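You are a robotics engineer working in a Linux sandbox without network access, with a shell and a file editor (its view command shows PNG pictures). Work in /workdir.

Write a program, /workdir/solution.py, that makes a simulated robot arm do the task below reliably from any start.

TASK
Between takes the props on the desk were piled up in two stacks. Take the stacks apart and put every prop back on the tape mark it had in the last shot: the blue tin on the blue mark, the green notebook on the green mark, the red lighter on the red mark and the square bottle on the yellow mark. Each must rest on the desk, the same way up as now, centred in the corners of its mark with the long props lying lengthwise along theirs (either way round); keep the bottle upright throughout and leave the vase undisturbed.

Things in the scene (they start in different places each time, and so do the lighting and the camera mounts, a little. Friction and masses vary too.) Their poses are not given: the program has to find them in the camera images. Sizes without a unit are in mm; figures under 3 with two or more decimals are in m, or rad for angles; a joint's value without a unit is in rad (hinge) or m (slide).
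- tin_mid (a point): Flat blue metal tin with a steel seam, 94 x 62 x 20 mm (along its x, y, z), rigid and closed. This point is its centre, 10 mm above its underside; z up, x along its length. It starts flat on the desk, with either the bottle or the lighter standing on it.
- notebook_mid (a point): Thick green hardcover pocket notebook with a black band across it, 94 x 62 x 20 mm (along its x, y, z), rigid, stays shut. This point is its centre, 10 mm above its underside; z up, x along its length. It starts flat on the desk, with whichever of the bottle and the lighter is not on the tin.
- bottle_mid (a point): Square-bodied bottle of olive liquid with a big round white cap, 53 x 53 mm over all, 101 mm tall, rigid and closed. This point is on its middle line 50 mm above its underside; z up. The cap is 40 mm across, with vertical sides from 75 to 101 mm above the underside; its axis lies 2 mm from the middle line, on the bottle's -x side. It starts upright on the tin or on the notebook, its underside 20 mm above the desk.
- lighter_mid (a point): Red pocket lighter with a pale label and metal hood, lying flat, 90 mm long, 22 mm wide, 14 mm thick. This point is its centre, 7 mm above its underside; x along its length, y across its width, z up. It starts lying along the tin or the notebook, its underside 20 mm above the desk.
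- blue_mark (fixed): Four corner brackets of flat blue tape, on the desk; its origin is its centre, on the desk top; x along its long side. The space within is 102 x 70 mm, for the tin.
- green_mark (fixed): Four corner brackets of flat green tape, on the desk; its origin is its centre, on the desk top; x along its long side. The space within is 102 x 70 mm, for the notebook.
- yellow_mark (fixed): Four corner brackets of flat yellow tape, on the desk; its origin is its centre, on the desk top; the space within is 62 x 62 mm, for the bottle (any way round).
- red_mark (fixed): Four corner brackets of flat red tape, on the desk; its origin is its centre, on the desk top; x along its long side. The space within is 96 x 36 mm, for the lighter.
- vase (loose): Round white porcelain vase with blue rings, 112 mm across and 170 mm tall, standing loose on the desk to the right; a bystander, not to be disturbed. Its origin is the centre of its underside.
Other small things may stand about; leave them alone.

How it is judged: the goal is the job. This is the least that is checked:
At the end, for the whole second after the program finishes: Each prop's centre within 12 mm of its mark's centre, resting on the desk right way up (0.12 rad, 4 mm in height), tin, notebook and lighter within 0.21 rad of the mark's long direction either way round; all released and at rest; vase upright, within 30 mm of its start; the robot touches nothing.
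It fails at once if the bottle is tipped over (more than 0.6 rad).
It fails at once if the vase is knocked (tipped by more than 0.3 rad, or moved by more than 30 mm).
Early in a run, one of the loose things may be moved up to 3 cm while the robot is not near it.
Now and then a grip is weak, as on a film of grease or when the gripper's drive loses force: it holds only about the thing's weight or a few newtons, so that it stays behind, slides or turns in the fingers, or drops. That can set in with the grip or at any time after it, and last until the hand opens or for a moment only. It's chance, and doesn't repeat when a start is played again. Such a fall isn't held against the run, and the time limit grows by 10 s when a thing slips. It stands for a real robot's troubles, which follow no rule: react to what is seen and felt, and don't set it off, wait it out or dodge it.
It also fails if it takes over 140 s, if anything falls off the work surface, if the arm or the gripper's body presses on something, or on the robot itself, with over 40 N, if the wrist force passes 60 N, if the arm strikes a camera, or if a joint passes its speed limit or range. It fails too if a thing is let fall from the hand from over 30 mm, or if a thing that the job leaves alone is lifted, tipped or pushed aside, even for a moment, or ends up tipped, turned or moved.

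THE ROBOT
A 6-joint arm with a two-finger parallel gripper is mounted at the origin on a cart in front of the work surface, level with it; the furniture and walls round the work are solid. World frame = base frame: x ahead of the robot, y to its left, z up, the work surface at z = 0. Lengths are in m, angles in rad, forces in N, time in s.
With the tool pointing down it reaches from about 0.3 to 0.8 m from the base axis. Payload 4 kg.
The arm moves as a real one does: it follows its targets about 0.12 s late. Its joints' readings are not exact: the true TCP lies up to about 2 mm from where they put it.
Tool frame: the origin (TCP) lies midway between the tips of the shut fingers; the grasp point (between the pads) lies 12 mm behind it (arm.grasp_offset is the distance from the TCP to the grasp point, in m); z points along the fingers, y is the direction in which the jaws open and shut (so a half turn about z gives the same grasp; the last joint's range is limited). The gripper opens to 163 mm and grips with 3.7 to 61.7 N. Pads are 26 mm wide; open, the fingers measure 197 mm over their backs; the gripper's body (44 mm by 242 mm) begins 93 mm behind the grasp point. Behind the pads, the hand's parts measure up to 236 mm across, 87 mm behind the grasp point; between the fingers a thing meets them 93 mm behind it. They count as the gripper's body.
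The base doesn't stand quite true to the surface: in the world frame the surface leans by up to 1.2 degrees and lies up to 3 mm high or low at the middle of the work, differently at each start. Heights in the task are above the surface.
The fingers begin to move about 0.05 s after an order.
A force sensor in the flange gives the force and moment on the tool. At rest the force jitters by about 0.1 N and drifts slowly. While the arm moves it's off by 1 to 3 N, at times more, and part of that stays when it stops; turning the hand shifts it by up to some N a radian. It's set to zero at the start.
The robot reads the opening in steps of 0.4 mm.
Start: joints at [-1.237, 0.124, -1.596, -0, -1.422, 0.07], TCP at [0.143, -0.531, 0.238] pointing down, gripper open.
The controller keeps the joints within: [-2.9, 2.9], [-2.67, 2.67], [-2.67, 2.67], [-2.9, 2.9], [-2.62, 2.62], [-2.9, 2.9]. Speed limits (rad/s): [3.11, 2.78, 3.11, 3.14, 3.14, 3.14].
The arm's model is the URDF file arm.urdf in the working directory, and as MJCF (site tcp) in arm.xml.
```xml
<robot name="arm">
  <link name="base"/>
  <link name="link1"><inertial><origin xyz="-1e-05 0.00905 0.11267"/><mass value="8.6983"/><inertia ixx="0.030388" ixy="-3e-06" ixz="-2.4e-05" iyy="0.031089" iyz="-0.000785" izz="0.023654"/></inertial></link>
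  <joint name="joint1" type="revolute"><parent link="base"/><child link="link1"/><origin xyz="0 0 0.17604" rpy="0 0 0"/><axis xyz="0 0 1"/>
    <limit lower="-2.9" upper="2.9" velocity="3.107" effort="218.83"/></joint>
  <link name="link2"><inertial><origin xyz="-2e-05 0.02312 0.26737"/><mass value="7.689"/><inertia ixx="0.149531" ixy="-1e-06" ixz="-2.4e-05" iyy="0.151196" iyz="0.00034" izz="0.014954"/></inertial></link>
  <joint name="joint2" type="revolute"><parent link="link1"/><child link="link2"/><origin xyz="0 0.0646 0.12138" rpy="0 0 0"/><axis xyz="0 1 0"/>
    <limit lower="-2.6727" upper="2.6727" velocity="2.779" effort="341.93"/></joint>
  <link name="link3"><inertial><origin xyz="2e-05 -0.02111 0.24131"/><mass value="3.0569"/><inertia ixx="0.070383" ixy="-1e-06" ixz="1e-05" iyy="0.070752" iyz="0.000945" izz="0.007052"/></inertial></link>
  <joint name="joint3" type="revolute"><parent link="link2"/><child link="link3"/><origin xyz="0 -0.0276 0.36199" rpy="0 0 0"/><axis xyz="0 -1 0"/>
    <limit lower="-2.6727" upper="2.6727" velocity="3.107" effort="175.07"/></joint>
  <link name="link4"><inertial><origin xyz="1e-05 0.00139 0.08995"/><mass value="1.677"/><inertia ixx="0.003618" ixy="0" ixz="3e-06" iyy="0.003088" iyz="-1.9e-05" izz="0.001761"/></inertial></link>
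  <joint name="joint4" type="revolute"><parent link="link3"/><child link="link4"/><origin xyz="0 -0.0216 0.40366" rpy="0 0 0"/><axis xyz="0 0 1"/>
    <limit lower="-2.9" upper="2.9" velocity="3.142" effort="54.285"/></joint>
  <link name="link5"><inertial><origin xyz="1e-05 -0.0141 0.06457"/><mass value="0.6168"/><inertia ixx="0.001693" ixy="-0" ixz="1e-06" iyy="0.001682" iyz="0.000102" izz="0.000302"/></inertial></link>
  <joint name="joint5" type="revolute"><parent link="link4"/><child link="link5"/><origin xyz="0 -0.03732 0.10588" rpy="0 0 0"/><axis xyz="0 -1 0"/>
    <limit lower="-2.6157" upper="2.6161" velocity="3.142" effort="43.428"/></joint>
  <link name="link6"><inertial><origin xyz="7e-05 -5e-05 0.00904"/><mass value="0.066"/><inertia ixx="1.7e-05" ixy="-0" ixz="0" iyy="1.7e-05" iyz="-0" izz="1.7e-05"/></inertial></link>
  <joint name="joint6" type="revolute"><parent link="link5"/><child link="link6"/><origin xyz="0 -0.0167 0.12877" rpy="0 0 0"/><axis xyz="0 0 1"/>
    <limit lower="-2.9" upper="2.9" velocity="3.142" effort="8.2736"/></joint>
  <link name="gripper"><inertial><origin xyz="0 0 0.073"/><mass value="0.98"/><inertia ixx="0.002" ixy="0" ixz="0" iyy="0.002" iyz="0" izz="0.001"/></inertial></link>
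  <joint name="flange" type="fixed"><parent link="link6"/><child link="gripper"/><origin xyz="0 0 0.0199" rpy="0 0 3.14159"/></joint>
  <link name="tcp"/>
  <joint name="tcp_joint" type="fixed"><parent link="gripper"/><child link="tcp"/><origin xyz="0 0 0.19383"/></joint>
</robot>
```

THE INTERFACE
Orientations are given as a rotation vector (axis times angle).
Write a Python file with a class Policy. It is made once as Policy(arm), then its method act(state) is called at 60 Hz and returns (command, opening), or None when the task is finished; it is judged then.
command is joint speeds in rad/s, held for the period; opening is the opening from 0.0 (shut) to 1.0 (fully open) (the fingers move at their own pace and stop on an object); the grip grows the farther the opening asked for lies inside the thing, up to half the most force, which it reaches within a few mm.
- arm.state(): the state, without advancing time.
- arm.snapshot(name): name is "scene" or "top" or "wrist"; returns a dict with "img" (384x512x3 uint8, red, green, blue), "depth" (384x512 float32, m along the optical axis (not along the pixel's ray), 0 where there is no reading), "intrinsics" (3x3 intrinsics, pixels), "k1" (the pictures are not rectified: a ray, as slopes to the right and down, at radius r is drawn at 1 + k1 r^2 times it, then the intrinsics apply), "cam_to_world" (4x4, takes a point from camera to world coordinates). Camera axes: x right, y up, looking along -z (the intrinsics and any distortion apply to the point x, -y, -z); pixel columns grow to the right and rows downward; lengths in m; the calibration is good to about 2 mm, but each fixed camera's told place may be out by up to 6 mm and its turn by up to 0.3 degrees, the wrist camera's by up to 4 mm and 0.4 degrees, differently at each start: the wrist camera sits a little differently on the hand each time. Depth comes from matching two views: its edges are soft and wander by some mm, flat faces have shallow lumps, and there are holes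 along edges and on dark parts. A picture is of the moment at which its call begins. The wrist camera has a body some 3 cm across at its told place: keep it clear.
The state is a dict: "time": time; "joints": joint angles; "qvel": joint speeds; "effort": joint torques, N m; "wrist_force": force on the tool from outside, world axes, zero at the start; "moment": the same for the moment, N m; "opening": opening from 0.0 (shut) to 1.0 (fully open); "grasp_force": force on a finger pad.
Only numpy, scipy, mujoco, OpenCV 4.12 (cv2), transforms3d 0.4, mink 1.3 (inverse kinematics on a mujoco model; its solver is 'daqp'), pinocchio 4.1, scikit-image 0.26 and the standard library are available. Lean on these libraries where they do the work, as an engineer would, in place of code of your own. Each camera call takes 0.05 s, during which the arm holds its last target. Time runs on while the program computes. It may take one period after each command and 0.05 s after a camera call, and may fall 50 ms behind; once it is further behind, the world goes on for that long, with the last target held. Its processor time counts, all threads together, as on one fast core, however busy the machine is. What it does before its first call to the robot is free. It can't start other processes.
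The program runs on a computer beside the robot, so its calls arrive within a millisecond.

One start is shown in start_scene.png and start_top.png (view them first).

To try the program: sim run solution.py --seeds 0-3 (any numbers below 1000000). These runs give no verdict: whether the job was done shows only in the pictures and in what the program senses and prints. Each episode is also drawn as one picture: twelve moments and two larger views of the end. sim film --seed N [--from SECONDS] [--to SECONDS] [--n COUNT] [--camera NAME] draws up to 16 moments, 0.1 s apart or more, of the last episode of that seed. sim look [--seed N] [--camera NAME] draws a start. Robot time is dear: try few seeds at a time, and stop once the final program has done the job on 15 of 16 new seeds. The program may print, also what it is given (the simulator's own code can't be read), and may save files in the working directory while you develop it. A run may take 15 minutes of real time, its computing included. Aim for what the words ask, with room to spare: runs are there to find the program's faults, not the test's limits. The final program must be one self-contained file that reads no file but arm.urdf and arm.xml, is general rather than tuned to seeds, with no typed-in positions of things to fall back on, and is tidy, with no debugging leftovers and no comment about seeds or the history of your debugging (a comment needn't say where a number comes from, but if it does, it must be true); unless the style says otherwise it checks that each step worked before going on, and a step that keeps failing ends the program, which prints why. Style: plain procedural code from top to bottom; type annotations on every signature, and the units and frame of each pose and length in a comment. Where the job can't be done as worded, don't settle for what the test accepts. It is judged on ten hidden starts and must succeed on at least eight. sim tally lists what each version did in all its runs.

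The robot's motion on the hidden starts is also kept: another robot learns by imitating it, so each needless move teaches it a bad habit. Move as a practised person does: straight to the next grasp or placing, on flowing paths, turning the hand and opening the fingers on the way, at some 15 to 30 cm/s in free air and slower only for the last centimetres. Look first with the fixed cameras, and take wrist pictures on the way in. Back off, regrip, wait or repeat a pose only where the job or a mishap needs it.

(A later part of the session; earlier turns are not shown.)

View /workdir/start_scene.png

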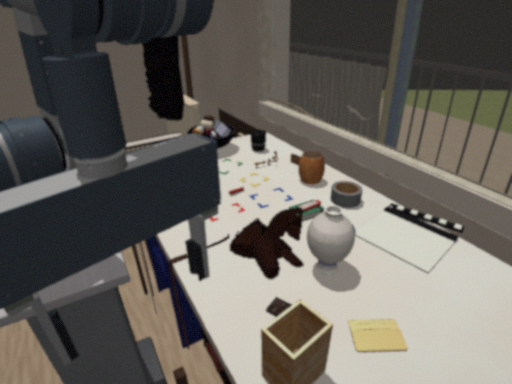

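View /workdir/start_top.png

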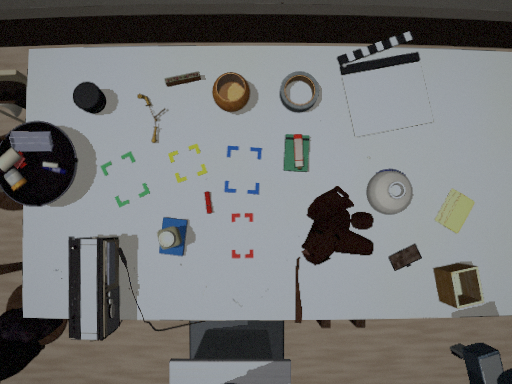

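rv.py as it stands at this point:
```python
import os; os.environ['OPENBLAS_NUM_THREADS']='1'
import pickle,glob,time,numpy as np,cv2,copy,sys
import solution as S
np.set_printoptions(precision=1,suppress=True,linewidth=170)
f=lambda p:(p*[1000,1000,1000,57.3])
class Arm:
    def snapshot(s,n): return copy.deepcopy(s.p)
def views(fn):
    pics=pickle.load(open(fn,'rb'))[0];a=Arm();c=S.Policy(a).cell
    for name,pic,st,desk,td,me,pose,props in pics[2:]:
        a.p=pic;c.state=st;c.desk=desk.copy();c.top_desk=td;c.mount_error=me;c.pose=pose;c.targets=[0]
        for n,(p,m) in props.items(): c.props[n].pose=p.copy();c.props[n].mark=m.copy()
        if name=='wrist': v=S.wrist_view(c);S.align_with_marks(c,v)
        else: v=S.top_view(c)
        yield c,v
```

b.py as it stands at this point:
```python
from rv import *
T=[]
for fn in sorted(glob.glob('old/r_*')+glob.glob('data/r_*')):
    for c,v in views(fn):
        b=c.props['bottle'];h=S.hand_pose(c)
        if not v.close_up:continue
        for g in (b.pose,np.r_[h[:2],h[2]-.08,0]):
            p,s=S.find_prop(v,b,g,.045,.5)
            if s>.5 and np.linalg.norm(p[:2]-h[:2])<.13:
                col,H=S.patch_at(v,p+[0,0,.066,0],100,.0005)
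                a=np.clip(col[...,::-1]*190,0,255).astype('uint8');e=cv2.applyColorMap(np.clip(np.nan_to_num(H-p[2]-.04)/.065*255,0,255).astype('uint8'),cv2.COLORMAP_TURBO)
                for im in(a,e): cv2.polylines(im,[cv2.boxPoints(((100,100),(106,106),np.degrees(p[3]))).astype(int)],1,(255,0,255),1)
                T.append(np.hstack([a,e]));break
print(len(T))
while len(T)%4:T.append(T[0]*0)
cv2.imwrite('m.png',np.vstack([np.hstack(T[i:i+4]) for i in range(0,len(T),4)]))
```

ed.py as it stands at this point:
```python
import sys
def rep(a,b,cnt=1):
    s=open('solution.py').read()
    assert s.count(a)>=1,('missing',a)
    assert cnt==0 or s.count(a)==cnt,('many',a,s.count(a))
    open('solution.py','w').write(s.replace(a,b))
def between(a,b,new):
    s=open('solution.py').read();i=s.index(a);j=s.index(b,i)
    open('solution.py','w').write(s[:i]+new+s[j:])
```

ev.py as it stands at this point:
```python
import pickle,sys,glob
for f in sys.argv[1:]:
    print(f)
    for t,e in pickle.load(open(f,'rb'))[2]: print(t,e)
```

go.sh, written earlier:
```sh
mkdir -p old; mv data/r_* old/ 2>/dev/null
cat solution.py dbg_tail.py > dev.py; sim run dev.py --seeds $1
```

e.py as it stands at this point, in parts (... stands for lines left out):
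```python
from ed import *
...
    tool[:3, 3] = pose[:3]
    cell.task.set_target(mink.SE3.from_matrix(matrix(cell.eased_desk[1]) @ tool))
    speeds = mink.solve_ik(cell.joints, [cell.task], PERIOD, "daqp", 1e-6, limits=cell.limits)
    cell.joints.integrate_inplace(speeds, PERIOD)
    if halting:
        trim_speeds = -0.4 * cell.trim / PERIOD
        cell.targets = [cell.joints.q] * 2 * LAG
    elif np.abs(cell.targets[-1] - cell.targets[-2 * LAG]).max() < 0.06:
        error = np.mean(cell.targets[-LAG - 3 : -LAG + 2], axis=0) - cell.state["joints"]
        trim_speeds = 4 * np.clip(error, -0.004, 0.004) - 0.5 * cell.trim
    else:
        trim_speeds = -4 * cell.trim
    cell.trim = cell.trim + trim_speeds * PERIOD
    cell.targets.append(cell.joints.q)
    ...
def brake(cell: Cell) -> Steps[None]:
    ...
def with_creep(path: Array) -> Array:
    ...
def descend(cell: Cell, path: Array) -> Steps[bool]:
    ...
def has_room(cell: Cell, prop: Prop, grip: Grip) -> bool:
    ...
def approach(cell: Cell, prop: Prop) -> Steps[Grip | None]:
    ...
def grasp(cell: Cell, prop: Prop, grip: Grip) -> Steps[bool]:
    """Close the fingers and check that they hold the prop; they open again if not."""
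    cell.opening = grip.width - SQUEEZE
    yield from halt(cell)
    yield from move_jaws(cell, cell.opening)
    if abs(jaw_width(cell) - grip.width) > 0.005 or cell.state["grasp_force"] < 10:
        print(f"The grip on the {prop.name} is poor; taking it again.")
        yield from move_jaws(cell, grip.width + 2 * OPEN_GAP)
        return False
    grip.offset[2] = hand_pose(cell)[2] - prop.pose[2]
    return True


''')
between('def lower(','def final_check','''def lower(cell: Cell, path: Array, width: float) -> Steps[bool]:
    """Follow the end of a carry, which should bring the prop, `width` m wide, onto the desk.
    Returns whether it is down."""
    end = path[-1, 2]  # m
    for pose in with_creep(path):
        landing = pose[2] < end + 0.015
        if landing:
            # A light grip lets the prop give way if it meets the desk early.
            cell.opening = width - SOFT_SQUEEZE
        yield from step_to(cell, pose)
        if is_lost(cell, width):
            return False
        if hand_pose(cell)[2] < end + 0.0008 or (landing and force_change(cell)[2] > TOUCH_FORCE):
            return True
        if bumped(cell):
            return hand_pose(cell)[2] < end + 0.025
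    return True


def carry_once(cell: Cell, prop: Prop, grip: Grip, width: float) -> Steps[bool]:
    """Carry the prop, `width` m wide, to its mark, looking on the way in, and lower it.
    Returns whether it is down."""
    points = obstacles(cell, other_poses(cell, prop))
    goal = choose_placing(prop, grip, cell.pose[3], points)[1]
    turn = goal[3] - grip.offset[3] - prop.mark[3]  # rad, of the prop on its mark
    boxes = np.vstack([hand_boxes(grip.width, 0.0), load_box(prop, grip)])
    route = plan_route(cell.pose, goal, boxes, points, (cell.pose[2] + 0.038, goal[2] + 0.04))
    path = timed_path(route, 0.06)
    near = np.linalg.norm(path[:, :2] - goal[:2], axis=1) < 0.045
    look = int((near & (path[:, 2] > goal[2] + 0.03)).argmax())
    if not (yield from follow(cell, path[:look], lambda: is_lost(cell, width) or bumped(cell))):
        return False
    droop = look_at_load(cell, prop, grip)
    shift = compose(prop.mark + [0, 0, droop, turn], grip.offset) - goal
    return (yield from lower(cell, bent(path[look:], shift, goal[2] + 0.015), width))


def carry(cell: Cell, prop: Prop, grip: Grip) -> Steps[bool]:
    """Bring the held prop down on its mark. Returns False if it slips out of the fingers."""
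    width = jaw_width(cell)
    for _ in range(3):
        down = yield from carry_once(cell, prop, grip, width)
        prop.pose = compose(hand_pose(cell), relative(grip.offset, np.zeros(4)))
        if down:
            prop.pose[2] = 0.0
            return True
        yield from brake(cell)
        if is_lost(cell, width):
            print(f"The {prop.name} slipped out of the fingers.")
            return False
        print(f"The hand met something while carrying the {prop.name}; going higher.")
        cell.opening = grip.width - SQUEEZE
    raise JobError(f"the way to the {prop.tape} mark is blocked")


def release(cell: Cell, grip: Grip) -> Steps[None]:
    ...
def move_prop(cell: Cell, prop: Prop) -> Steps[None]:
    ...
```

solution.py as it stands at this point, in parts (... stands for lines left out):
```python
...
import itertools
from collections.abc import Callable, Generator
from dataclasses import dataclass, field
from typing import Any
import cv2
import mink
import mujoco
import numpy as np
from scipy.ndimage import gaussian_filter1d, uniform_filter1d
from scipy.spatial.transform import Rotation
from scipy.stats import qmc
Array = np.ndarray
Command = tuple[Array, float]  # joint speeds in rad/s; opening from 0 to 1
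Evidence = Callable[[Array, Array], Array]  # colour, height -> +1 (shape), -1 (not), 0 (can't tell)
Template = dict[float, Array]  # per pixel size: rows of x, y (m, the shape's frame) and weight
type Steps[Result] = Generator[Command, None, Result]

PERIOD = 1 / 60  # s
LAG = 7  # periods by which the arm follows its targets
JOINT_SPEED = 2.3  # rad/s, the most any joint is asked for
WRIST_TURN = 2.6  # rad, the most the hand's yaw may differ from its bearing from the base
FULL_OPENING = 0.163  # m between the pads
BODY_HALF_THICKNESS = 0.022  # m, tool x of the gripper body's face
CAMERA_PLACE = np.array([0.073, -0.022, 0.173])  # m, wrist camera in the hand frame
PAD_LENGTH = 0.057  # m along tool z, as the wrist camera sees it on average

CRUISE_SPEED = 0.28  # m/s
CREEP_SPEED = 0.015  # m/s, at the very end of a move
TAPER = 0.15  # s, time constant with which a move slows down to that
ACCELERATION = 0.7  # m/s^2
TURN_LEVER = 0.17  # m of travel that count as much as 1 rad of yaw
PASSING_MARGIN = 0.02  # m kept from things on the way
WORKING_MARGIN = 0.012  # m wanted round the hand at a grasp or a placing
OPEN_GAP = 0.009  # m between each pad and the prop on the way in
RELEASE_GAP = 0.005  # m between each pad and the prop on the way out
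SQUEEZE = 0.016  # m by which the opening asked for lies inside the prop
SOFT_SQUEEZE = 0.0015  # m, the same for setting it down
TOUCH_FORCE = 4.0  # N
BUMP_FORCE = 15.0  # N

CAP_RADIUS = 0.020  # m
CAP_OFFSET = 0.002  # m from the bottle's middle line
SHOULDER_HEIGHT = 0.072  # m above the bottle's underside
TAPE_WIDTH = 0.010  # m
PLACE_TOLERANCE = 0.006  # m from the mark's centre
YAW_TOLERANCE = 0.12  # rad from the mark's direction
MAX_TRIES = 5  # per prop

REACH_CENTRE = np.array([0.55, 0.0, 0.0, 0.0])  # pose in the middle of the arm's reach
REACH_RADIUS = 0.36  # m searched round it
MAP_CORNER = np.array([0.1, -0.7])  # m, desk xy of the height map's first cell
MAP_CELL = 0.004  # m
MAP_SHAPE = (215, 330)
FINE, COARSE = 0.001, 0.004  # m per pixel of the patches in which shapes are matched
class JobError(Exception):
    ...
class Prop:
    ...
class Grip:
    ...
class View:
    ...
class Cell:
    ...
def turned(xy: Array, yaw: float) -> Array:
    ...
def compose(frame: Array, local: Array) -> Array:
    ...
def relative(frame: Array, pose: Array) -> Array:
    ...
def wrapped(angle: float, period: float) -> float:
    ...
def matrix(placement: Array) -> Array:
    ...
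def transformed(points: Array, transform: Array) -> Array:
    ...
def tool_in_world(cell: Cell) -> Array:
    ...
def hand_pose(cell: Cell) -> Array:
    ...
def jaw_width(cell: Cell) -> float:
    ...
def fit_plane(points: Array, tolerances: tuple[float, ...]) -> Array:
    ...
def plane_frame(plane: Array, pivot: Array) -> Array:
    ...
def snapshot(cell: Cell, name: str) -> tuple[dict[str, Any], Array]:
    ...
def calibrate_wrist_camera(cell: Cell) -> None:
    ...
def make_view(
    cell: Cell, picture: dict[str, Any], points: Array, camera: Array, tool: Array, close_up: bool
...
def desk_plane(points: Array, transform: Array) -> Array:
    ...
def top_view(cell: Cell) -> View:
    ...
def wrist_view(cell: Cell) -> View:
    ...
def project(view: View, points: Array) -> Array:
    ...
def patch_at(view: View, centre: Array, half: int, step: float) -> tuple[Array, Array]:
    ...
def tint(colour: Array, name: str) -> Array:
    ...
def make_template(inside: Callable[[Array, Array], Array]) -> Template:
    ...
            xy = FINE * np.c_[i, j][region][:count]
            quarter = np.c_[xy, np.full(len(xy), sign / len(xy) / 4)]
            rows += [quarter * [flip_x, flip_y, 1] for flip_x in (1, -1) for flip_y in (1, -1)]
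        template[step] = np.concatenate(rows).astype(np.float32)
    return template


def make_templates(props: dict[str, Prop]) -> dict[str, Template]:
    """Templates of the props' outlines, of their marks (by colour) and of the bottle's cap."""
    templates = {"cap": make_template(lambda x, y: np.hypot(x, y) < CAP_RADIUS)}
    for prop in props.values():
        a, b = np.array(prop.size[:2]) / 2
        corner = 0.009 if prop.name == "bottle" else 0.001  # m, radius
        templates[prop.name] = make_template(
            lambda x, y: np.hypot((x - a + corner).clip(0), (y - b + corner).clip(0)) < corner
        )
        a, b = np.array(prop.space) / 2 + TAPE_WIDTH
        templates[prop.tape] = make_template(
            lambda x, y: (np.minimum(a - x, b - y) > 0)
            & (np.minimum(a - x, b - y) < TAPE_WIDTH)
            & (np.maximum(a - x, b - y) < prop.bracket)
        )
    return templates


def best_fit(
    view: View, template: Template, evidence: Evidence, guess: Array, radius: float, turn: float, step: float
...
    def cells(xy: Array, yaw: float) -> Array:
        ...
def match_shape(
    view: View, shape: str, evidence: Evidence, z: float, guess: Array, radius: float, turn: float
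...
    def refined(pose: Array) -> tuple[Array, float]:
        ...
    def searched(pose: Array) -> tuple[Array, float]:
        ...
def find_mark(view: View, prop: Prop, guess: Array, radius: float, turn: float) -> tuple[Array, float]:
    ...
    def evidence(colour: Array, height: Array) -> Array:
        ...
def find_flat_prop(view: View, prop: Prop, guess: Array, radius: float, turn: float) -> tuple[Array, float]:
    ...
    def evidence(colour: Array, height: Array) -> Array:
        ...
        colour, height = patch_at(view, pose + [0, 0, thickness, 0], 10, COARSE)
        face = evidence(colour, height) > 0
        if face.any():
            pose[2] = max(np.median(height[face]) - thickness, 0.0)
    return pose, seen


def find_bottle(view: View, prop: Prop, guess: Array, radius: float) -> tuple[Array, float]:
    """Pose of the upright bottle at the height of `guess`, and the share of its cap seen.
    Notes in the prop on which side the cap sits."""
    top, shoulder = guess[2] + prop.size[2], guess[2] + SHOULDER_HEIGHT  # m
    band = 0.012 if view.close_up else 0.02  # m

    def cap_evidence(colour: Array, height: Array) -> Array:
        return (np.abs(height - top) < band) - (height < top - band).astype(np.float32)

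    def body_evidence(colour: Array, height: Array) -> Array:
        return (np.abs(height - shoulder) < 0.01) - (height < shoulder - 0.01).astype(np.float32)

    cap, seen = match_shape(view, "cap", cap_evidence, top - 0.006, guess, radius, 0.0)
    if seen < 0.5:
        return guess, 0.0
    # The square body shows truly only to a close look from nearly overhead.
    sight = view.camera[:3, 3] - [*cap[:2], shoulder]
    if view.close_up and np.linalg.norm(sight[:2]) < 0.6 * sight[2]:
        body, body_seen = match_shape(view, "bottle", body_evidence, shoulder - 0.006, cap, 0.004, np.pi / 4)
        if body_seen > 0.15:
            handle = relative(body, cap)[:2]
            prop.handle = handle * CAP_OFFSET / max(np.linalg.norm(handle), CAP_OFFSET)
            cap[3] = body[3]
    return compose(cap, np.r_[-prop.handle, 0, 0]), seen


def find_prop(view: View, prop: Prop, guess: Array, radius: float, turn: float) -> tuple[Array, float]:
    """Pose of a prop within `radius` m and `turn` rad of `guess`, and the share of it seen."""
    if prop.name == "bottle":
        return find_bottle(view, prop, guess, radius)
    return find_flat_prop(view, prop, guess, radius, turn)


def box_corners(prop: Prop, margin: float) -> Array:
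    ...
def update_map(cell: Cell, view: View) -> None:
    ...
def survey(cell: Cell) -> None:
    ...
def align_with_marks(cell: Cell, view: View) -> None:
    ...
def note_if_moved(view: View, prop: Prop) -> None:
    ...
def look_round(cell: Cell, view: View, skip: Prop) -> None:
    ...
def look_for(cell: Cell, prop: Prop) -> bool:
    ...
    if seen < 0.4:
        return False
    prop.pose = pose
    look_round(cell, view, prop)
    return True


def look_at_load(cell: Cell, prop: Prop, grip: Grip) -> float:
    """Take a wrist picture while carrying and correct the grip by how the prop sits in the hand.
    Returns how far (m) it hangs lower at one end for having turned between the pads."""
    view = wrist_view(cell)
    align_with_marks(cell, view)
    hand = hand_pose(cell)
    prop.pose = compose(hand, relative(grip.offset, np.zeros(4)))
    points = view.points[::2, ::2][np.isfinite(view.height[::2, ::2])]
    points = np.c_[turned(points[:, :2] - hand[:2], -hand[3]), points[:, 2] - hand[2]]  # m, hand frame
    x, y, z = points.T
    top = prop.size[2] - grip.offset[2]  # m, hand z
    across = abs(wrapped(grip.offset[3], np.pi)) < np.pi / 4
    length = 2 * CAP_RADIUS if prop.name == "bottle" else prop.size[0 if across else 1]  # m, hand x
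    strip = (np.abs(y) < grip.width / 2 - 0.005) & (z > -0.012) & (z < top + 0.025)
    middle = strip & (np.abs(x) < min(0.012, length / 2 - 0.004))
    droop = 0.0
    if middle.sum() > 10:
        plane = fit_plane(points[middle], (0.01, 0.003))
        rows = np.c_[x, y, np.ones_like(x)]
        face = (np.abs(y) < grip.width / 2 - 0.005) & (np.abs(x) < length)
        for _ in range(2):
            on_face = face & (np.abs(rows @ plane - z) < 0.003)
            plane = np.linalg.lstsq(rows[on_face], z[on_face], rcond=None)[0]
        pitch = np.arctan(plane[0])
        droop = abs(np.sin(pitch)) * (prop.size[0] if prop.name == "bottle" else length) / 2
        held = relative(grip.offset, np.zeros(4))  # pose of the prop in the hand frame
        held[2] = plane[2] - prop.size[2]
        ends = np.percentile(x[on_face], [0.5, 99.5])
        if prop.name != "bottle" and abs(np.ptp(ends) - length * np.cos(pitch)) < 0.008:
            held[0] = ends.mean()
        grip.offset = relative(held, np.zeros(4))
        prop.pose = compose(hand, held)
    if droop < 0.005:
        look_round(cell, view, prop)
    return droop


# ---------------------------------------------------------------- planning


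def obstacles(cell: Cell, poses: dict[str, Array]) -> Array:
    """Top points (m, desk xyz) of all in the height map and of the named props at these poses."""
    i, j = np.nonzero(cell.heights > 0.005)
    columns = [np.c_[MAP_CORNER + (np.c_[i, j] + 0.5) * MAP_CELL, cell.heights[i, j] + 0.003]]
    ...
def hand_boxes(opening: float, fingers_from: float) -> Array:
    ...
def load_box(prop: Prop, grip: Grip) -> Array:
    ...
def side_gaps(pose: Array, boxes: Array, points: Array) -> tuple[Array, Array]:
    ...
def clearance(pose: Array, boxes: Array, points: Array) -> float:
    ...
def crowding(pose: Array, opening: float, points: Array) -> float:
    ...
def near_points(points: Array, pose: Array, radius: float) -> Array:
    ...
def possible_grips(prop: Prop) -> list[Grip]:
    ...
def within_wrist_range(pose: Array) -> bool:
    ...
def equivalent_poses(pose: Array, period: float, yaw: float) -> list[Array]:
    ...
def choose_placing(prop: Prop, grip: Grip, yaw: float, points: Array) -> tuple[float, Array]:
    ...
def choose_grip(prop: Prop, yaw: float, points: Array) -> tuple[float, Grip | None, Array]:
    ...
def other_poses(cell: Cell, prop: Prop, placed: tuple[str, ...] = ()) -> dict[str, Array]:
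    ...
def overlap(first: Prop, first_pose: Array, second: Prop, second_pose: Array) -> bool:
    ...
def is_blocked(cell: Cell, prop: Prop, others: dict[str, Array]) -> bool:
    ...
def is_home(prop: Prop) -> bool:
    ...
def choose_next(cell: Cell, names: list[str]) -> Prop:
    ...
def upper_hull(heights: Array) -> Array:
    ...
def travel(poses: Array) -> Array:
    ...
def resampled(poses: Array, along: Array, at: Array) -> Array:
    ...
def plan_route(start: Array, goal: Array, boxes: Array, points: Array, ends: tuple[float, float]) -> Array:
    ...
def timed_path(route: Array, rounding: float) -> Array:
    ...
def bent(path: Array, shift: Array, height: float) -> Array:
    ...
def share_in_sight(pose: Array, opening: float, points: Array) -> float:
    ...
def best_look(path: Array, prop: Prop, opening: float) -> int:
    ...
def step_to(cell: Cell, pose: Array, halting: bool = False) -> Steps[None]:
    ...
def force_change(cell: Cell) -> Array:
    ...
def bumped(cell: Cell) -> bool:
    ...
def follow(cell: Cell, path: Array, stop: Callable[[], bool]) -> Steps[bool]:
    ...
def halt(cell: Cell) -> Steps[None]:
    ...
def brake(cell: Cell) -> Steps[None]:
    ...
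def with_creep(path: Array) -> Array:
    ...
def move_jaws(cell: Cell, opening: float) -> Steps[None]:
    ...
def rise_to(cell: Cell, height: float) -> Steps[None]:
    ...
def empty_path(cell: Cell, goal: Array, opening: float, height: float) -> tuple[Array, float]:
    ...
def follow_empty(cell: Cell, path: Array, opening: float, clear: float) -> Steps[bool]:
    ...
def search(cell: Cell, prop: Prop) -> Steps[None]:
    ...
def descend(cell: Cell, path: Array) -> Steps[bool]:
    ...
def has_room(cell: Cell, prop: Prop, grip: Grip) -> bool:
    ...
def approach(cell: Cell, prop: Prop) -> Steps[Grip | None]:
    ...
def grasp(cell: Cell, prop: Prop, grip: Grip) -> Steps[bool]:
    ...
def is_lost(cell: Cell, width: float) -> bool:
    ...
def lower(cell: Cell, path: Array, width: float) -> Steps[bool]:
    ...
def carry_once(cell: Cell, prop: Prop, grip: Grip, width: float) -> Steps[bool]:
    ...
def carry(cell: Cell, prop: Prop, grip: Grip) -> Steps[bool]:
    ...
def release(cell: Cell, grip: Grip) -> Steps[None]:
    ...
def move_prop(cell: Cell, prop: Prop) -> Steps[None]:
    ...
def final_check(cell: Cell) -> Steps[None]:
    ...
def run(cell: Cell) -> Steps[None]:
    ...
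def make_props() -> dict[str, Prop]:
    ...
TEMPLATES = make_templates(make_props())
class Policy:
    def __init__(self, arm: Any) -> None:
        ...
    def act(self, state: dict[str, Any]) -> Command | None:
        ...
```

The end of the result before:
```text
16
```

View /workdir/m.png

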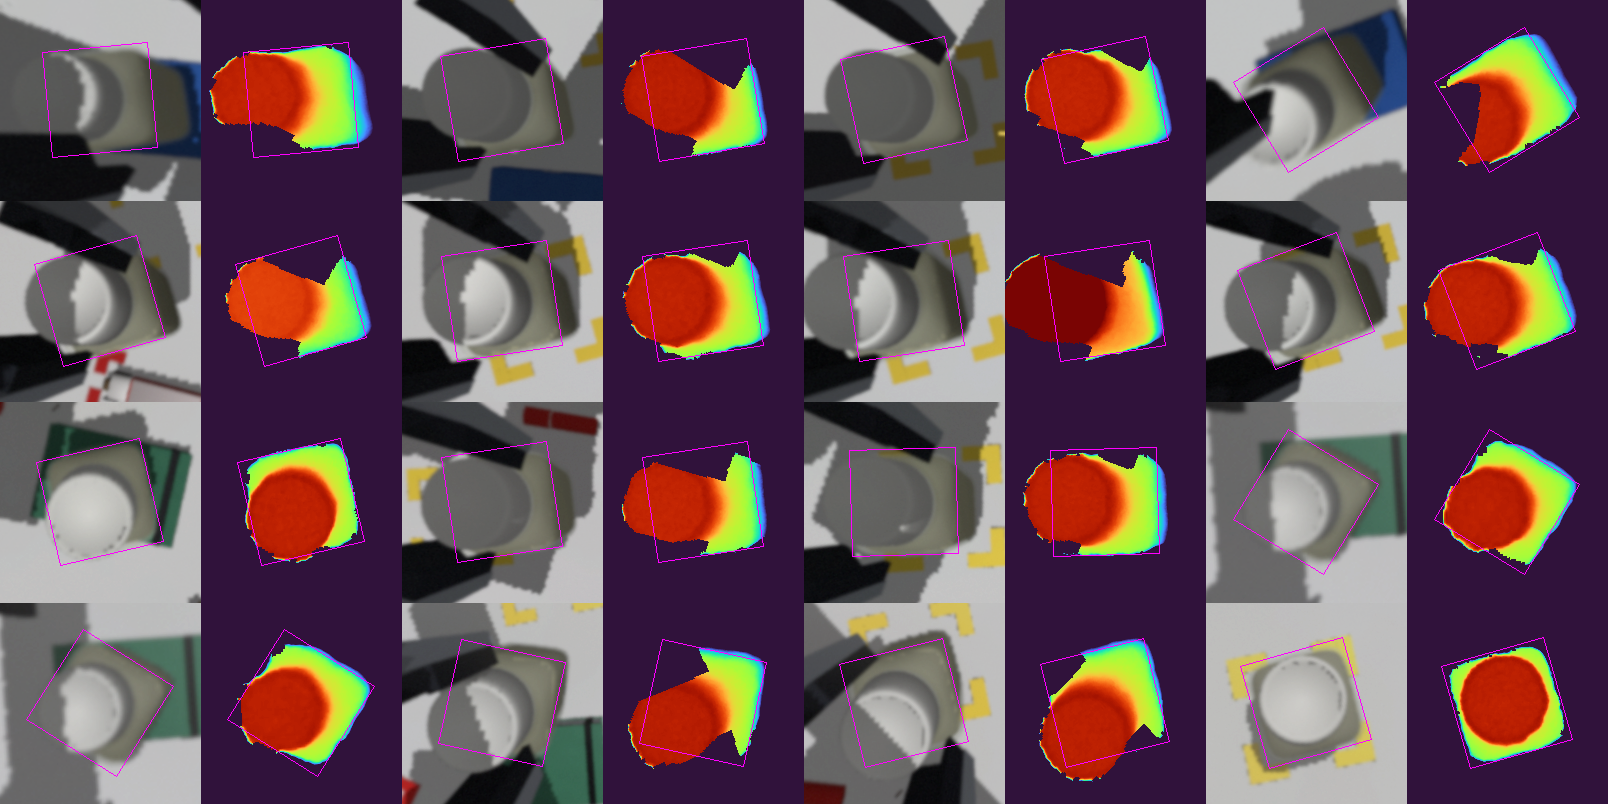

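```bash
cd /workdir; cat > b.py <<'E'
from rv import *
T=[]
def fit(v,cap,half,r):
    P=v.points[np.isfinite(v.height)];Q=P-cap[:3].astype('f');Q=Q[(np.hypot(Q[:,0],Q[:,1])<.042)&(Q[:,2]>.015)&(Q[:,2]<.076)]
    W=Q[Q[:,2]<.064][:,:2];Sh=Q[Q[:,2]>.066][:,:2];cam=v.camera[:2,3]-cap[:2]
    best=[]
    for yaw in np.radians(np.arange(0,90,1.)):
        for off in ((.002,0),(-.002,0),(0,.002),(0,-.002)):
            def sd(X):
                a=np.abs(S.turned(X,-yaw)-off)-half+r;return np.hypot(*a.clip(0).T)+a.max(1).clip(max=0)-r
            best.append((np.exp(-(sd(W)/.0012)**2/2).sum()-(sd(Sh)/.001).clip(0,1).sum()*1,np.degrees(yaw),off))
    return max(best),W,Sh
for fn in sorted(glob.glob('old/r_*')+glob.glob('data/r_*')):
    for c,v in views(fn):
        b=c.props['bottle'];h=S.hand_pose(c)
        if not v.close_up:continue
        for g in (b.pose,np.r_[h[:2],h[2]-.08,0]):
            p,s=S.find_prop(v,b,g,.045,.5)
            if s>.5 and np.linalg.norm(p[:2]-h[:2])<.13:
                cap=S.compose(p,np.r_[b.handle,0,0]);r,W,Sh=fit(v,cap,.0255,.009)
                print(len(T),'t %.1f'%c.state['time'],'old %.0f new %.0f'%(np.degrees(p[3])%90,r[1]),'rel hand old %.0f new %.0f'%(np.degrees(p[3]-h[3])%90,(r[1]-np.degrees(h[3]))%90),r[2],round(r[0]),len(W))
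                im=np.zeros((360,360,3),'uint8')
                for X,col in((Sh,(0,150,0)),(W,(255,255,255))):
                    u=(X*4000+180).astype(int);im[u[:,1],u[:,0]]=col
                cv2.circle(im,(180,180),80,(0,0,255))
                cv2.polylines(im,[cv2.boxPoints((tuple(180+4000*S.turned(np.array(r[2]),np.radians(r[1]))),(212,212),r[1])).astype(int)],1,(255,0,255),1)
                T.append(im);break
while len(T)%4:T.append(T[0]*0)
cv2.imwrite('m.png',np.vstack([np.hstack(T[i:i+4]) for i in range(0,len(T),4)]))
E
python b.py
```

View /workdir/m.png

```text
0 t 10.1 old 84 new 81 rel hand old 53 new 49 (-0.002, 0) 556 798
1 t 11.8 old 80 new 80 rel hand old 48 new 48 (0, -0.002) 456 701
2 t 12.6 old 78 new 76 rel hand old 47 new 46 (0, -0.002) 469 771
3 t 7.2 old 59 new 61 rel hand old 48 new 51 (0.002, 0) 470 706
4 t 9.8 old 74 new 74 rel hand old 52 new 51 (0, -0.002) 704 891
5 t 10.7 old 81 new 77 rel hand old 56 new 52 (0, -0.002) 410 732
6 t 11.7 old 81 new 78 rel hand old 60 new 57 (0, 0.002) 302 599
7 t 12.4 old 69 new 70 rel hand old 55 new 56 (0, -0.002) 518 794
8 t 7.1 old 77 new 79 rel hand old 67 new 69 (0, -0.002) 162 251
9 t 8.8 old 81 new 85 rel hand old 65 new 68 (0, -0.002) 523 762
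10 t 9.8 old 88 new 88 rel hand old 67 new 67 (0, -0.002) 526 813
11 t 11.6 old 31 new 31 rel hand old 35 new 35 (0.002, 0) 188 310
12 t 11.6 old 32 new 32 rel hand old 36 new 36 (0.002, 0) 204 305
13 t 13.6 old 13 new 9 rel hand old 34 new 30 (0.002, 0) 442 731
14 t 14.7 old 76 new 76 rel hand old 29 new 29 (0, -0.002) 603 799
15 t 15.7 old 74 new 76 rel hand old 59 new 61 (0, -0.002) 129 304
```

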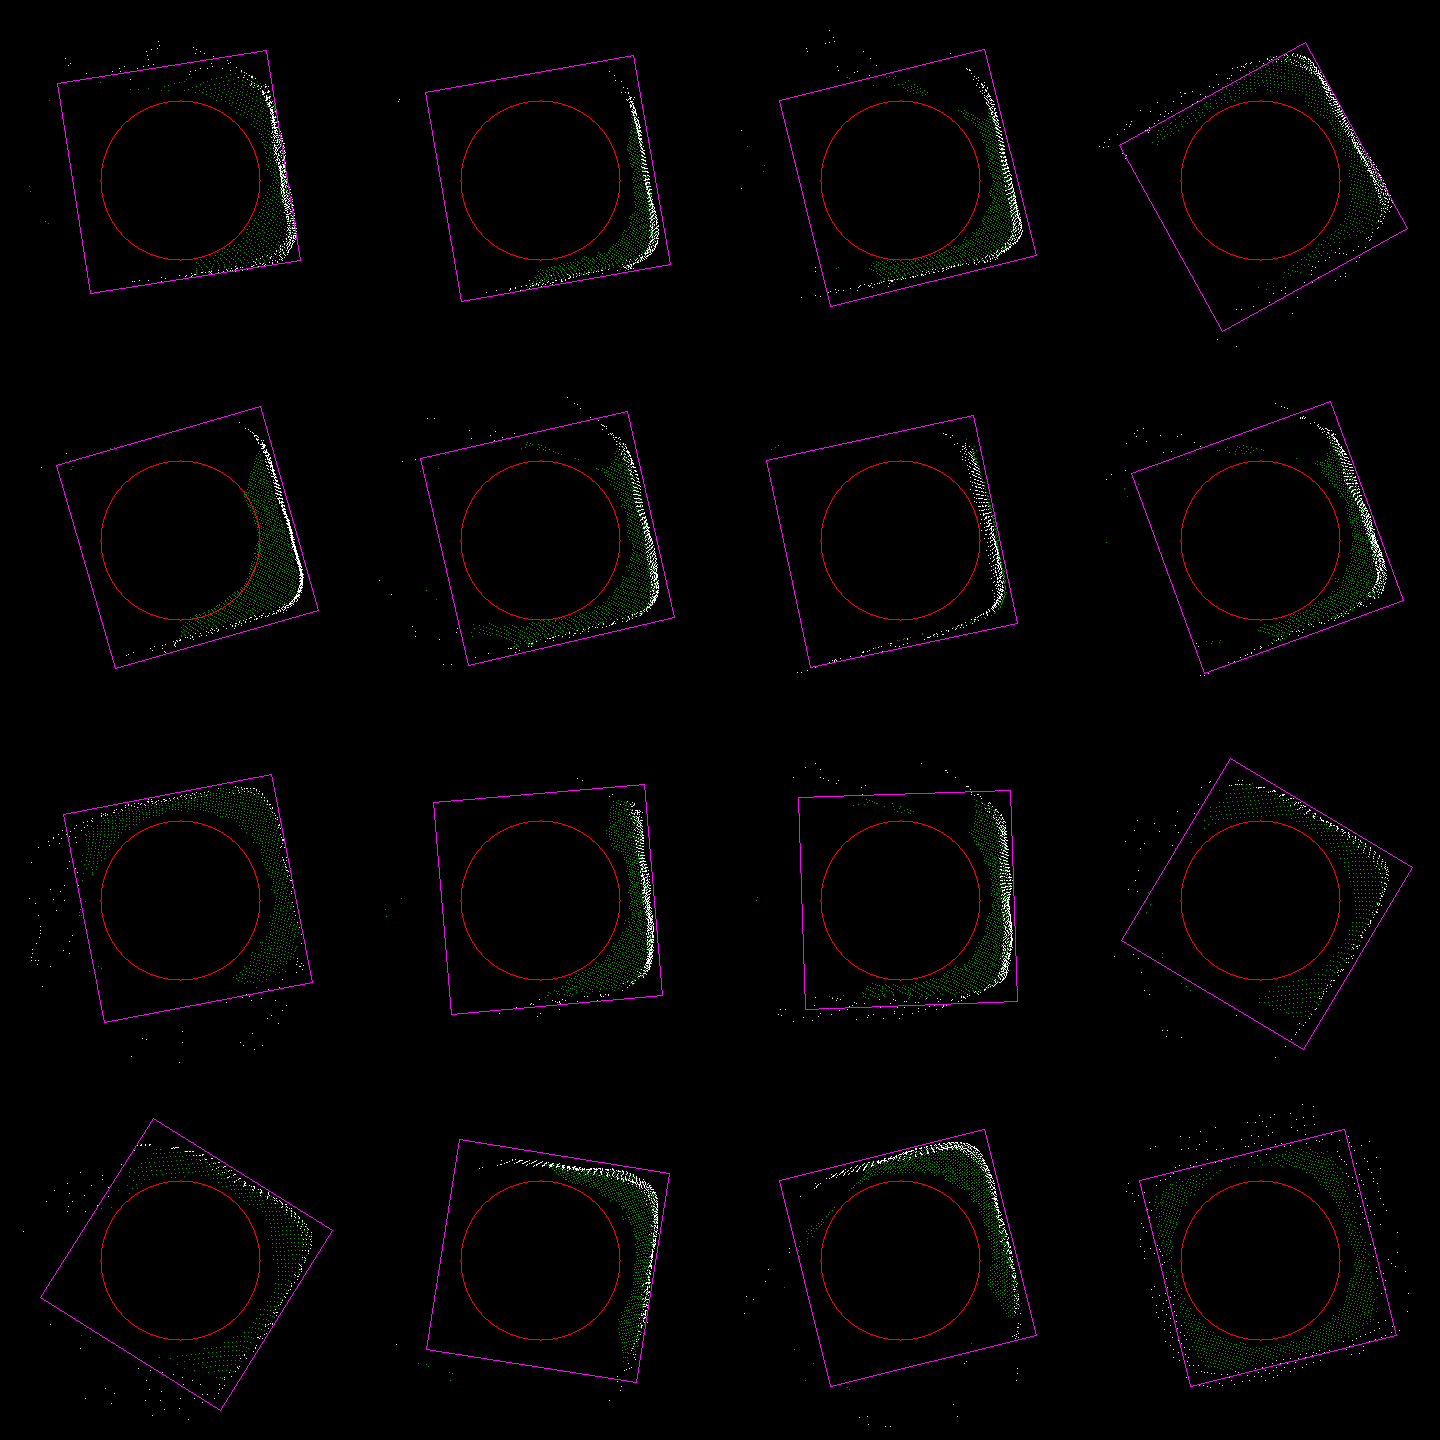

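```bash
cd /workdir; cat > e.py <<'E'
from ed import *
between('def find_bottle','def find_prop','''def fit_bottle_body(view: View, cap: Array) -> Array | None:
    """Pose of the square body round the cap's axis, which stands at the pose `cap`, from the
    walls that a close-up shows; None if it shows too little of them."""
    points = view.points[::2, ::2][np.abs(view.height[::2, ::2] - cap[2] - 0.046) < 0.03] - cap[:3]
    points = points[np.hypot(points[:, 0], points[:, 1]) < 0.042]  # m, from the axis's foot
    on_wall = points[:, 2] < SHOULDER_HEIGHT
    if on_wall.sum() < 25:
        return None
    yaws = cap[3] + np.linspace(-np.pi / 4, np.pi / 4, 45, endpoint=False)
    centres = np.mgrid[-1:2, -1:2].reshape(2, -1).T * 0.75 * CAP_OFFSET  # m, along desk x, y
    spots = ((points[:, :2] - centres[:, None]) @ [1, 1j]).astype(np.complex64)
    spots = spots * np.exp(-1j * yaws[:, None, None]).astype(np.complex64)
    x, y = (np.abs(part) - (WALL_DISTANCE - CORNER_RADIUS) for part in (spots.real, spots.imag))
    outside = np.hypot(x.clip(0), y.clip(0)) + np.maximum(x, y).clip(max=0) - CORNER_RADIUS  # m
    scores = np.exp(-((outside[..., on_wall] / 0.0017) ** 2)).sum(axis=2)
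    scores -= (outside[..., ~on_wall] / 0.001).clip(0, 1).sum(axis=2)
    weights = np.exp((scores - scores.max()) / (0.04 * on_wall.sum()))
    weights /= weights.sum()
    turn = np.angle(weights.sum(axis=1) @ np.exp(4j * (yaws - cap[3]))) / 4
    return cap + np.r_[weights.sum(axis=0) @ centres, 0, turn]


def find_bottle(view: View, prop: Prop, guess: Array, radius: float) -> tuple[Array, float]:
    """Pose of the upright bottle at the height of `guess`, and the share of its cap seen.
    Notes in the prop on which side the cap sits."""
    top = guess[2] + prop.size[2]  # m
    band = 0.012 if view.close_up else 0.02  # m

    def evidence(colour: Array, height: Array) -> Array:
        return (np.abs(height - top) < band) - (height < top - band).astype(np.float32)

    cap, seen = match_shape(view, "bottle", evidence, top - 0.006, guess, radius, 0.0)
    body = fit_bottle_body(view, cap) if view.close_up and seen > 0.4 else None
    if body is None:
        return compose(cap, np.r_[-prop.handle, 0, 0]), seen
    prop.handle = relative(body, cap)[:2]
    return body, seen


''')
rep('SHOULDER_HEIGHT = 0.072  # m above the bottle\'s underside\n','''SHOULDER_HEIGHT = 0.065  # m above the bottle's underside, where its walls begin to turn in
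WALL_DISTANCE = 0.0255  # m from the bottle's middle line
CORNER_RADIUS = 0.009  # m, between its walls
''')
between('def make_templates','        a, b = np.array(prop.space)','''def make_templates(props: dict[str, Prop]) -> dict[str, Template]:
    """Templates of the props' top faces, by name, and of their marks, by colour."""
    templates = {}
    for prop in props.values():
        a, b = np.array(prop.size[:2]) / 2
        if prop.name == "bottle":
            templates[prop.name] = make_template(lambda x, y: np.hypot(x, y) < CAP_RADIUS)
        else:
            templates[prop.name] = make_template(lambda x, y: (x < a) & (y < b))
''')
between('def look_at_load','# ---------------------------------------------------------------- planning','''def held_face(view: View, hand: Array, prop: Prop, grip: Grip) -> tuple[float, float] | None:
    """Height (m, hand z) between the pads and pitch (rad) of the held prop's top face."""
    points = view.points[::2, ::2][np.abs(view.height[::2, ::2] - hand[2] - 0.01) < 0.035]
    points = np.c_[turned(points[:, :2] - hand[:2], -hand[3]), points[:, 2] - hand[2]]  # m, hand frame
    x, y, z = points.T
    between = (np.abs(y) < grip.width / 2 - 0.005) & (np.abs(x) < (0.014 if prop.name == "bottle" else 0.025))
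    between &= z > -0.012
    if between.sum() < 30:
        return None
    plane = fit_plane(points[between], (0.03, 0.006, 0.003))
    return plane[2], np.arctan(plane[0])


def look_at_load(cell: Cell, prop: Prop, grip: Grip) -> float:
    """Take a wrist picture while carrying and correct the grip by how the prop sits in the hand.
    Returns how far (m) it hangs lower at one end for having turned between the pads."""
    view = wrist_view(cell)
    align_with_marks(cell, view)
    hand = hand_pose(cell)
    held = relative(grip.offset, np.zeros(4))  # pose of the prop in the hand frame
    face = held_face(view, hand, prop, grip)
    if face is None:
        return 0.0
    held[2] = face[0] - prop.size[2]
    droop = abs(np.sin(face[1])) * float(load_box(prop, grip)[0, 2])
    if droop < 0.008:
        pose, seen = find_prop(view, prop, compose(hand, held), 0.03, 0.0)
        found = relative(hand, pose)
        if seen > 0.5 and prop.name == "bottle":
            held[3] = found[3]
            held[:2] = -turned(prop.handle, held[3])
        elif seen > 0.5:
            held[0] = found[0]
    grip.offset = relative(held, np.zeros(4))
    prop.pose = compose(hand, held)
    if droop < 0.005:
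        look_round(cell, view, prop)
    return droop


''')
rep('SOFT_SQUEEZE = 0.0015  # m, the same for setting it down\n','')
rep('CREEP_SPEED = 0.015','CREEP_SPEED = 0.013');rep('TAPER = 0.15','TAPER = 0.19');rep('ACCELERATION = 0.7','ACCELERATION = 0.6')
rep('LAG = 7 ','LAG = 8 ');rep('.max() < 0.06:','.max() < 0.025:')
between('def lower(','def carry_once','''def lower(cell: Cell, path: Array, width: float) -> Steps[bool]:
    """Follow the end of a carry, which should bring the prop, `width` m wide, onto the desk.
    Returns whether it is down, or will be by the time the fingers can open."""
    end, height = path[-1, 2], hand_pose(cell)[2]  # m
    for pose in with_creep(path):
        yield from step_to(cell, pose)
        if is_lost(cell, width):
            return False
        before, height = height, hand_pose(cell)[2]
        arriving = height + FINGER_DELAY / PERIOD * min(height - before, 0) < end + 0.0005
        if height < end + 0.005 and arriving or height < end + 0.025 and force_change(cell)[2] > TOUCH_FORCE:
            return True
        if bumped(cell):
            return False
    return True


''')
rep('FULL_OPENING =','FINGER_DELAY = 0.05  # s\nFULL_OPENING =')
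rep('''        cell.opening = grip.width - SQUEEZE
    raise''','''    raise''')
rep('goal[:2], axis=1) < 0.045','goal[:2], axis=1) < 0.035')
rep('''YAW_TOLERANCE = 0.12  # rad from the mark's direction''','''YAW_TOLERANCE = 0.15  # rad from the mark's direction''')
rep('''    grip.offset[2] = hand_pose(cell)[2] - prop.pose[2]
''','''    # The pads have centred and squared the prop; along them it stays where it was.
    held = relative(grip.offset, np.zeros(4))  # pose of the prop in the hand frame
    found = relative(hand_pose(cell), prop.pose)
    held[2] = found[2]
    if prop.name != "bottle":
        held[0] = found[0]
    grip.offset = relative(held, np.zeros(4))
''')
E
python e.py
cat > chk.py <<'E'
# independent check: in the last top picture, prop position against its own mark in the same picture
from rv import *
for fn in sys.argv[1:]:
    P,L,E,H=pickle.load(open(fn,'rb'));F=np.array([l[0]['wrist_force'] for l in L]);i=np.abs(F[:,2]).argmax()
    print(fn,'raw peak Fz %.0f at %.2f'%(F[i,2],L[i][0]['time']))
E
sh go.sh 4-6; python ev.py data/r_* | grep -v find; python chk.py data/r_*
```

```text
seed 4: ran (22.36 s, 0.17 s of it while the program computed)
  peaks (forces smoothed over 0.04 s; joint_speed as a share of its limit): {'wrist_N': 3.21, 'joint_speed': 0.38}
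  printed:
    [21.01] All four props are on their marks.
    data/r_1799218807.943.pkl
    final tin [-0.9, 0.3, 0.0, -0.4] notebook [-0.4, 0.3, 0.0, -0.2] lighter [0.1, 1.6, 0.0, 0.4] bottle [1.6, -0.3, 0.0, -2.1]
seed 5: ran (21.62 s, 0.29 s of it while the program computed)
  peaks (forces smoothed over 0.04 s; joint_speed as a share of its limit): {'wrist_N': 22.71, 'joint_speed': 0.44}
  printed:
    [20.22] All four props are on their marks.
    data/r_1799218804.852.pkl
    final tin [1.1, 0.8, 0.0, -0.1] notebook [0.6, -0.6, 0.0, 0.2] lighter [2.2, -2.0, 0.0, -0.1] bottle [3.2, 3.5, 0.0, -1.5]
seed 6: ran (21.02 s, 0.11 s of it while the program computed)
  peaks (forces smoothed over 0.04 s; joint_speed as a share of its limit): {'wrist_N': 9.38, 'joint_speed': 0.38}
  printed:
    [19.68] All four props are on their marks.
    data/r_1799218799.403.pkl
    final tin [0.1, 0.8, 0.0, -0.0] notebook [-1.0, -0.6, 0.0, -0.2] lighter [0.5, -0.1, 0.0, -0.3] bottle [1.4, -3.3, 0.0, -0.5]
seed 4 drawn, picture: /workdir/pics/film_16_4.png
seed 5 drawn, picture: /workdir/pics/film_16_5.png
seed 6 drawn, picture: /workdir/pics/film_16_6.png
3 run
data/r_1799218799.403.pkl
4.01 grasp bottle True w 40.0 F 31.9 [-1.1, -1.6, 78.7, -60.3] rel [-1.1, -0.6, 78.7, -60.2]
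5.26 load bottle [-1.1, -1.6, 78.7, -60.3] [-0.3, 0.1, 0.8, -2.0] droop 0.0004582265804716313 desk [ 1.6  2.2 -2.8]
6.08 release hand-z minus grip-z 1.9 target -0.9 dF [-0.2  0.3  0.5] F 31.1 track [0.5, -0.1, 2.8, -0.0]
8.69 grasp lighter True w 21.4 F 30.8 [0.1, 0.0, 4.2, 0.0] rel [0.1, -0.1, 4.2, -0.0]
10.24 load lighter [0.1, 0.0, 4.2, 0.0] [1.2, 0.0, -0.5, 0.0] droop 0.00032890458273866866 desk [-0.7  3.  -3.5]
11.04 release hand-z minus grip-z 2.5 target -0.7 dF [-0.5  0.3  0.9] F 30.8 track [0.4, -0.7, 3.2, -0.0]
13.22 grasp notebook True w 61.8 F 30.8 [0.1, 0.0, 5.0, 0.0] rel [0.1, -0.3, 5.0, -0.0]
13.99 load notebook [0.1, 0.0, 5.0, 0.0] [-0.7, -0.0, -0.5, 0.0] droop 0.00017069849828791248 desk [-0.8  4.1 -2.9]
14.72 release hand-z minus grip-z 2.0 target 0.1 dF [ 0.2 -0.1  0. ] F 30.8 track [0.8, -0.1, 1.9, -0.0]
16.94 grasp tin True w 61.8 F 30.8 [-0.3, 0.0, 4.7, -0.0] rel [-0.3, 0.4, 4.7, 0.1]
17.76 load tin [-0.3, 0.0, 4.7, -0.0] [0.5, -0.0, -0.5, 0.0] droop 0.00030556062425372816 desk [ 0.4  3.8 -2.4]
18.56 release hand-z minus grip-z 2.4 target -0.7 dF [ 0.6  0.4 -0.2] F 30.8 track [0.4, 0.6, 3.1, -0.0]
19.68 All four props are on their marks.
data/r_1799218804.852.pkl
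3.77 grasp bottle True w 39.7 F 32.4 [-0.7, -1.5, 79.0, -75.2] rel [-0.5, -1.6, 79.0, -75.3]
4.67 load bottle [-0.7, -1.5, 79.0, -75.2] [-0.6, 1.1, 1.6, 0.2] droop 0.0002785778715528831 desk [1.5 1.9 2.2]
5.5 release hand-z minus grip-z 1.8 target -1.1 dF [ 0.1 -0.9 -0.1] F 32.4 track [0.8, 0.3, 2.9, -0.0]
8.05 grasp lighter True w 21.4 F 30.8 [0.1, -0.0, 3.2, -0.0] rel [0.1, -0.3, 3.2, -0.0]
9.38 load lighter [0.1, -0.0, 3.2, -0.0] [0.0, 0.0, -0.4, 0.0] droop 0.0005242179890717379 desk [2.2 0.6 2.5]
10.15 release hand-z minus grip-z 3.8 target -0.2 dF [-2.1  2.9 18.1] F 30.8 track [1.0, -1.1, 4.1, -0.1]
12.75 grasp tin True w 61.8 F 30.8 [0.1, -0.0, 4.9, -0.0] rel [0.1, 0.2, 4.9, 0.0]
14.37 load tin [0.1, -0.0, 4.9, -0.0] [1.3, -0.0, 5.8, 0.0] droop 0.0021352663853538914 desk [0.9 1.9 2.5]
15.18 release hand-z minus grip-z 3.4 target 0.7 dF [-0.7  0.2 -0. ] F 30.9 track [0.5, -0.4, 2.7, -0.0]
17.37 grasp notebook True w 61.8 F 30.8 [-0.4, -0.0, 4.5, 0.0] rel [-0.4, 0.3, 4.5, 0.0]
18.27 load notebook [-0.4, -0.0, 4.5, 0.0] [1.3, 0.0, 0.1, 0.0] droop 0.00025470671693107077 desk [1.6 0.7 2.5]
19.1 release hand-z minus grip-z 1.6 target -0.9 dF [-0.1 -0.3 -0.2] F 30.8 track [0.5, 0.2, 2.5, 0.0]
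20.22 All four props are on their marks.
data/r_1799218807.943.pkl
3.91 grasp bottle True w 39.7 F 32.0 [-1.1, -1.7, 78.1, -70.0] rel [-1.1, -1.8, 78.1, -70.0]
5.16 load bottle [-1.1, -1.7, 78.1, -70.0] [-0.2, 0.9, 2.2, -1.9] droop 0.00043148473608078177 desk [ 5.7 -0.3  6.2]
6.06 release hand-z minus grip-z 1.6 target -1.9 dF [ 0.3  0.3 -0.3] F 32.0 track [0.9, 0.3, 3.5, -0.0]
8.69 grasp lighter True w 21.4 F 30.8 [0.1, 0.0, 4.1, 0.0] rel [0.1, -0.1, 4.1, -0.0]
9.61 load lighter [0.1, 0.0, 4.1, 0.0] [1.4, 0.0, 0.3, 0.0] droop 0.00030377460933715526 desk [4.  0.3 5.9]
10.41 release hand-z minus grip-z 2.5 target -0.9 dF [-0.7  0.  -0.6] F 4.7 track [0.6, 0.3, 3.3, 0.0]
12.56 grasp tin True w 61.8 F 30.8 [-0.1, 0.0, 4.1, -0.0] rel [-0.1, -0.5, 4.1, -0.0]
14.43 load tin [-0.1, 0.0, 4.1, -0.0] [0.3, -0.0, 0.3, 0.0] droop 0.0004963670458666458 desk [ 4.  -0.4  6.2]
15.36 release hand-z minus grip-z 2.0 target -0.7 dF [-0.  -0.2  0.8] F 30.8 track [0.6, -0.1, 2.7, -0.0]
18.24 grasp notebook True w 61.8 F 30.8 [-0.0, 0.0, 4.8, 0.0] rel [-0.0, -0.2, 4.8, -0.0]
19.06 load notebook [-0.0, 0.0, 4.8, 0.0] [2.2, 0.0, 0.5, 0.0] droop 0.0004997094681796854 desk [3.6 0.8 5.5]
19.89 release hand-z minus grip-z 1.8 target -0.9 dF [0.1 0.  0.9] F 30.8 track [0.7, -0.2, 2.8, -0.0]
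21.01 All four props are on their marks.
data/r_1799218799.403.pkl raw peak Fz 16 at 3.98
data/r_1799218804.852.pkl raw peak Fz 30 at 10.18
data/r_1799218807.943.pkl raw peak Fz 7 at 3.88
```

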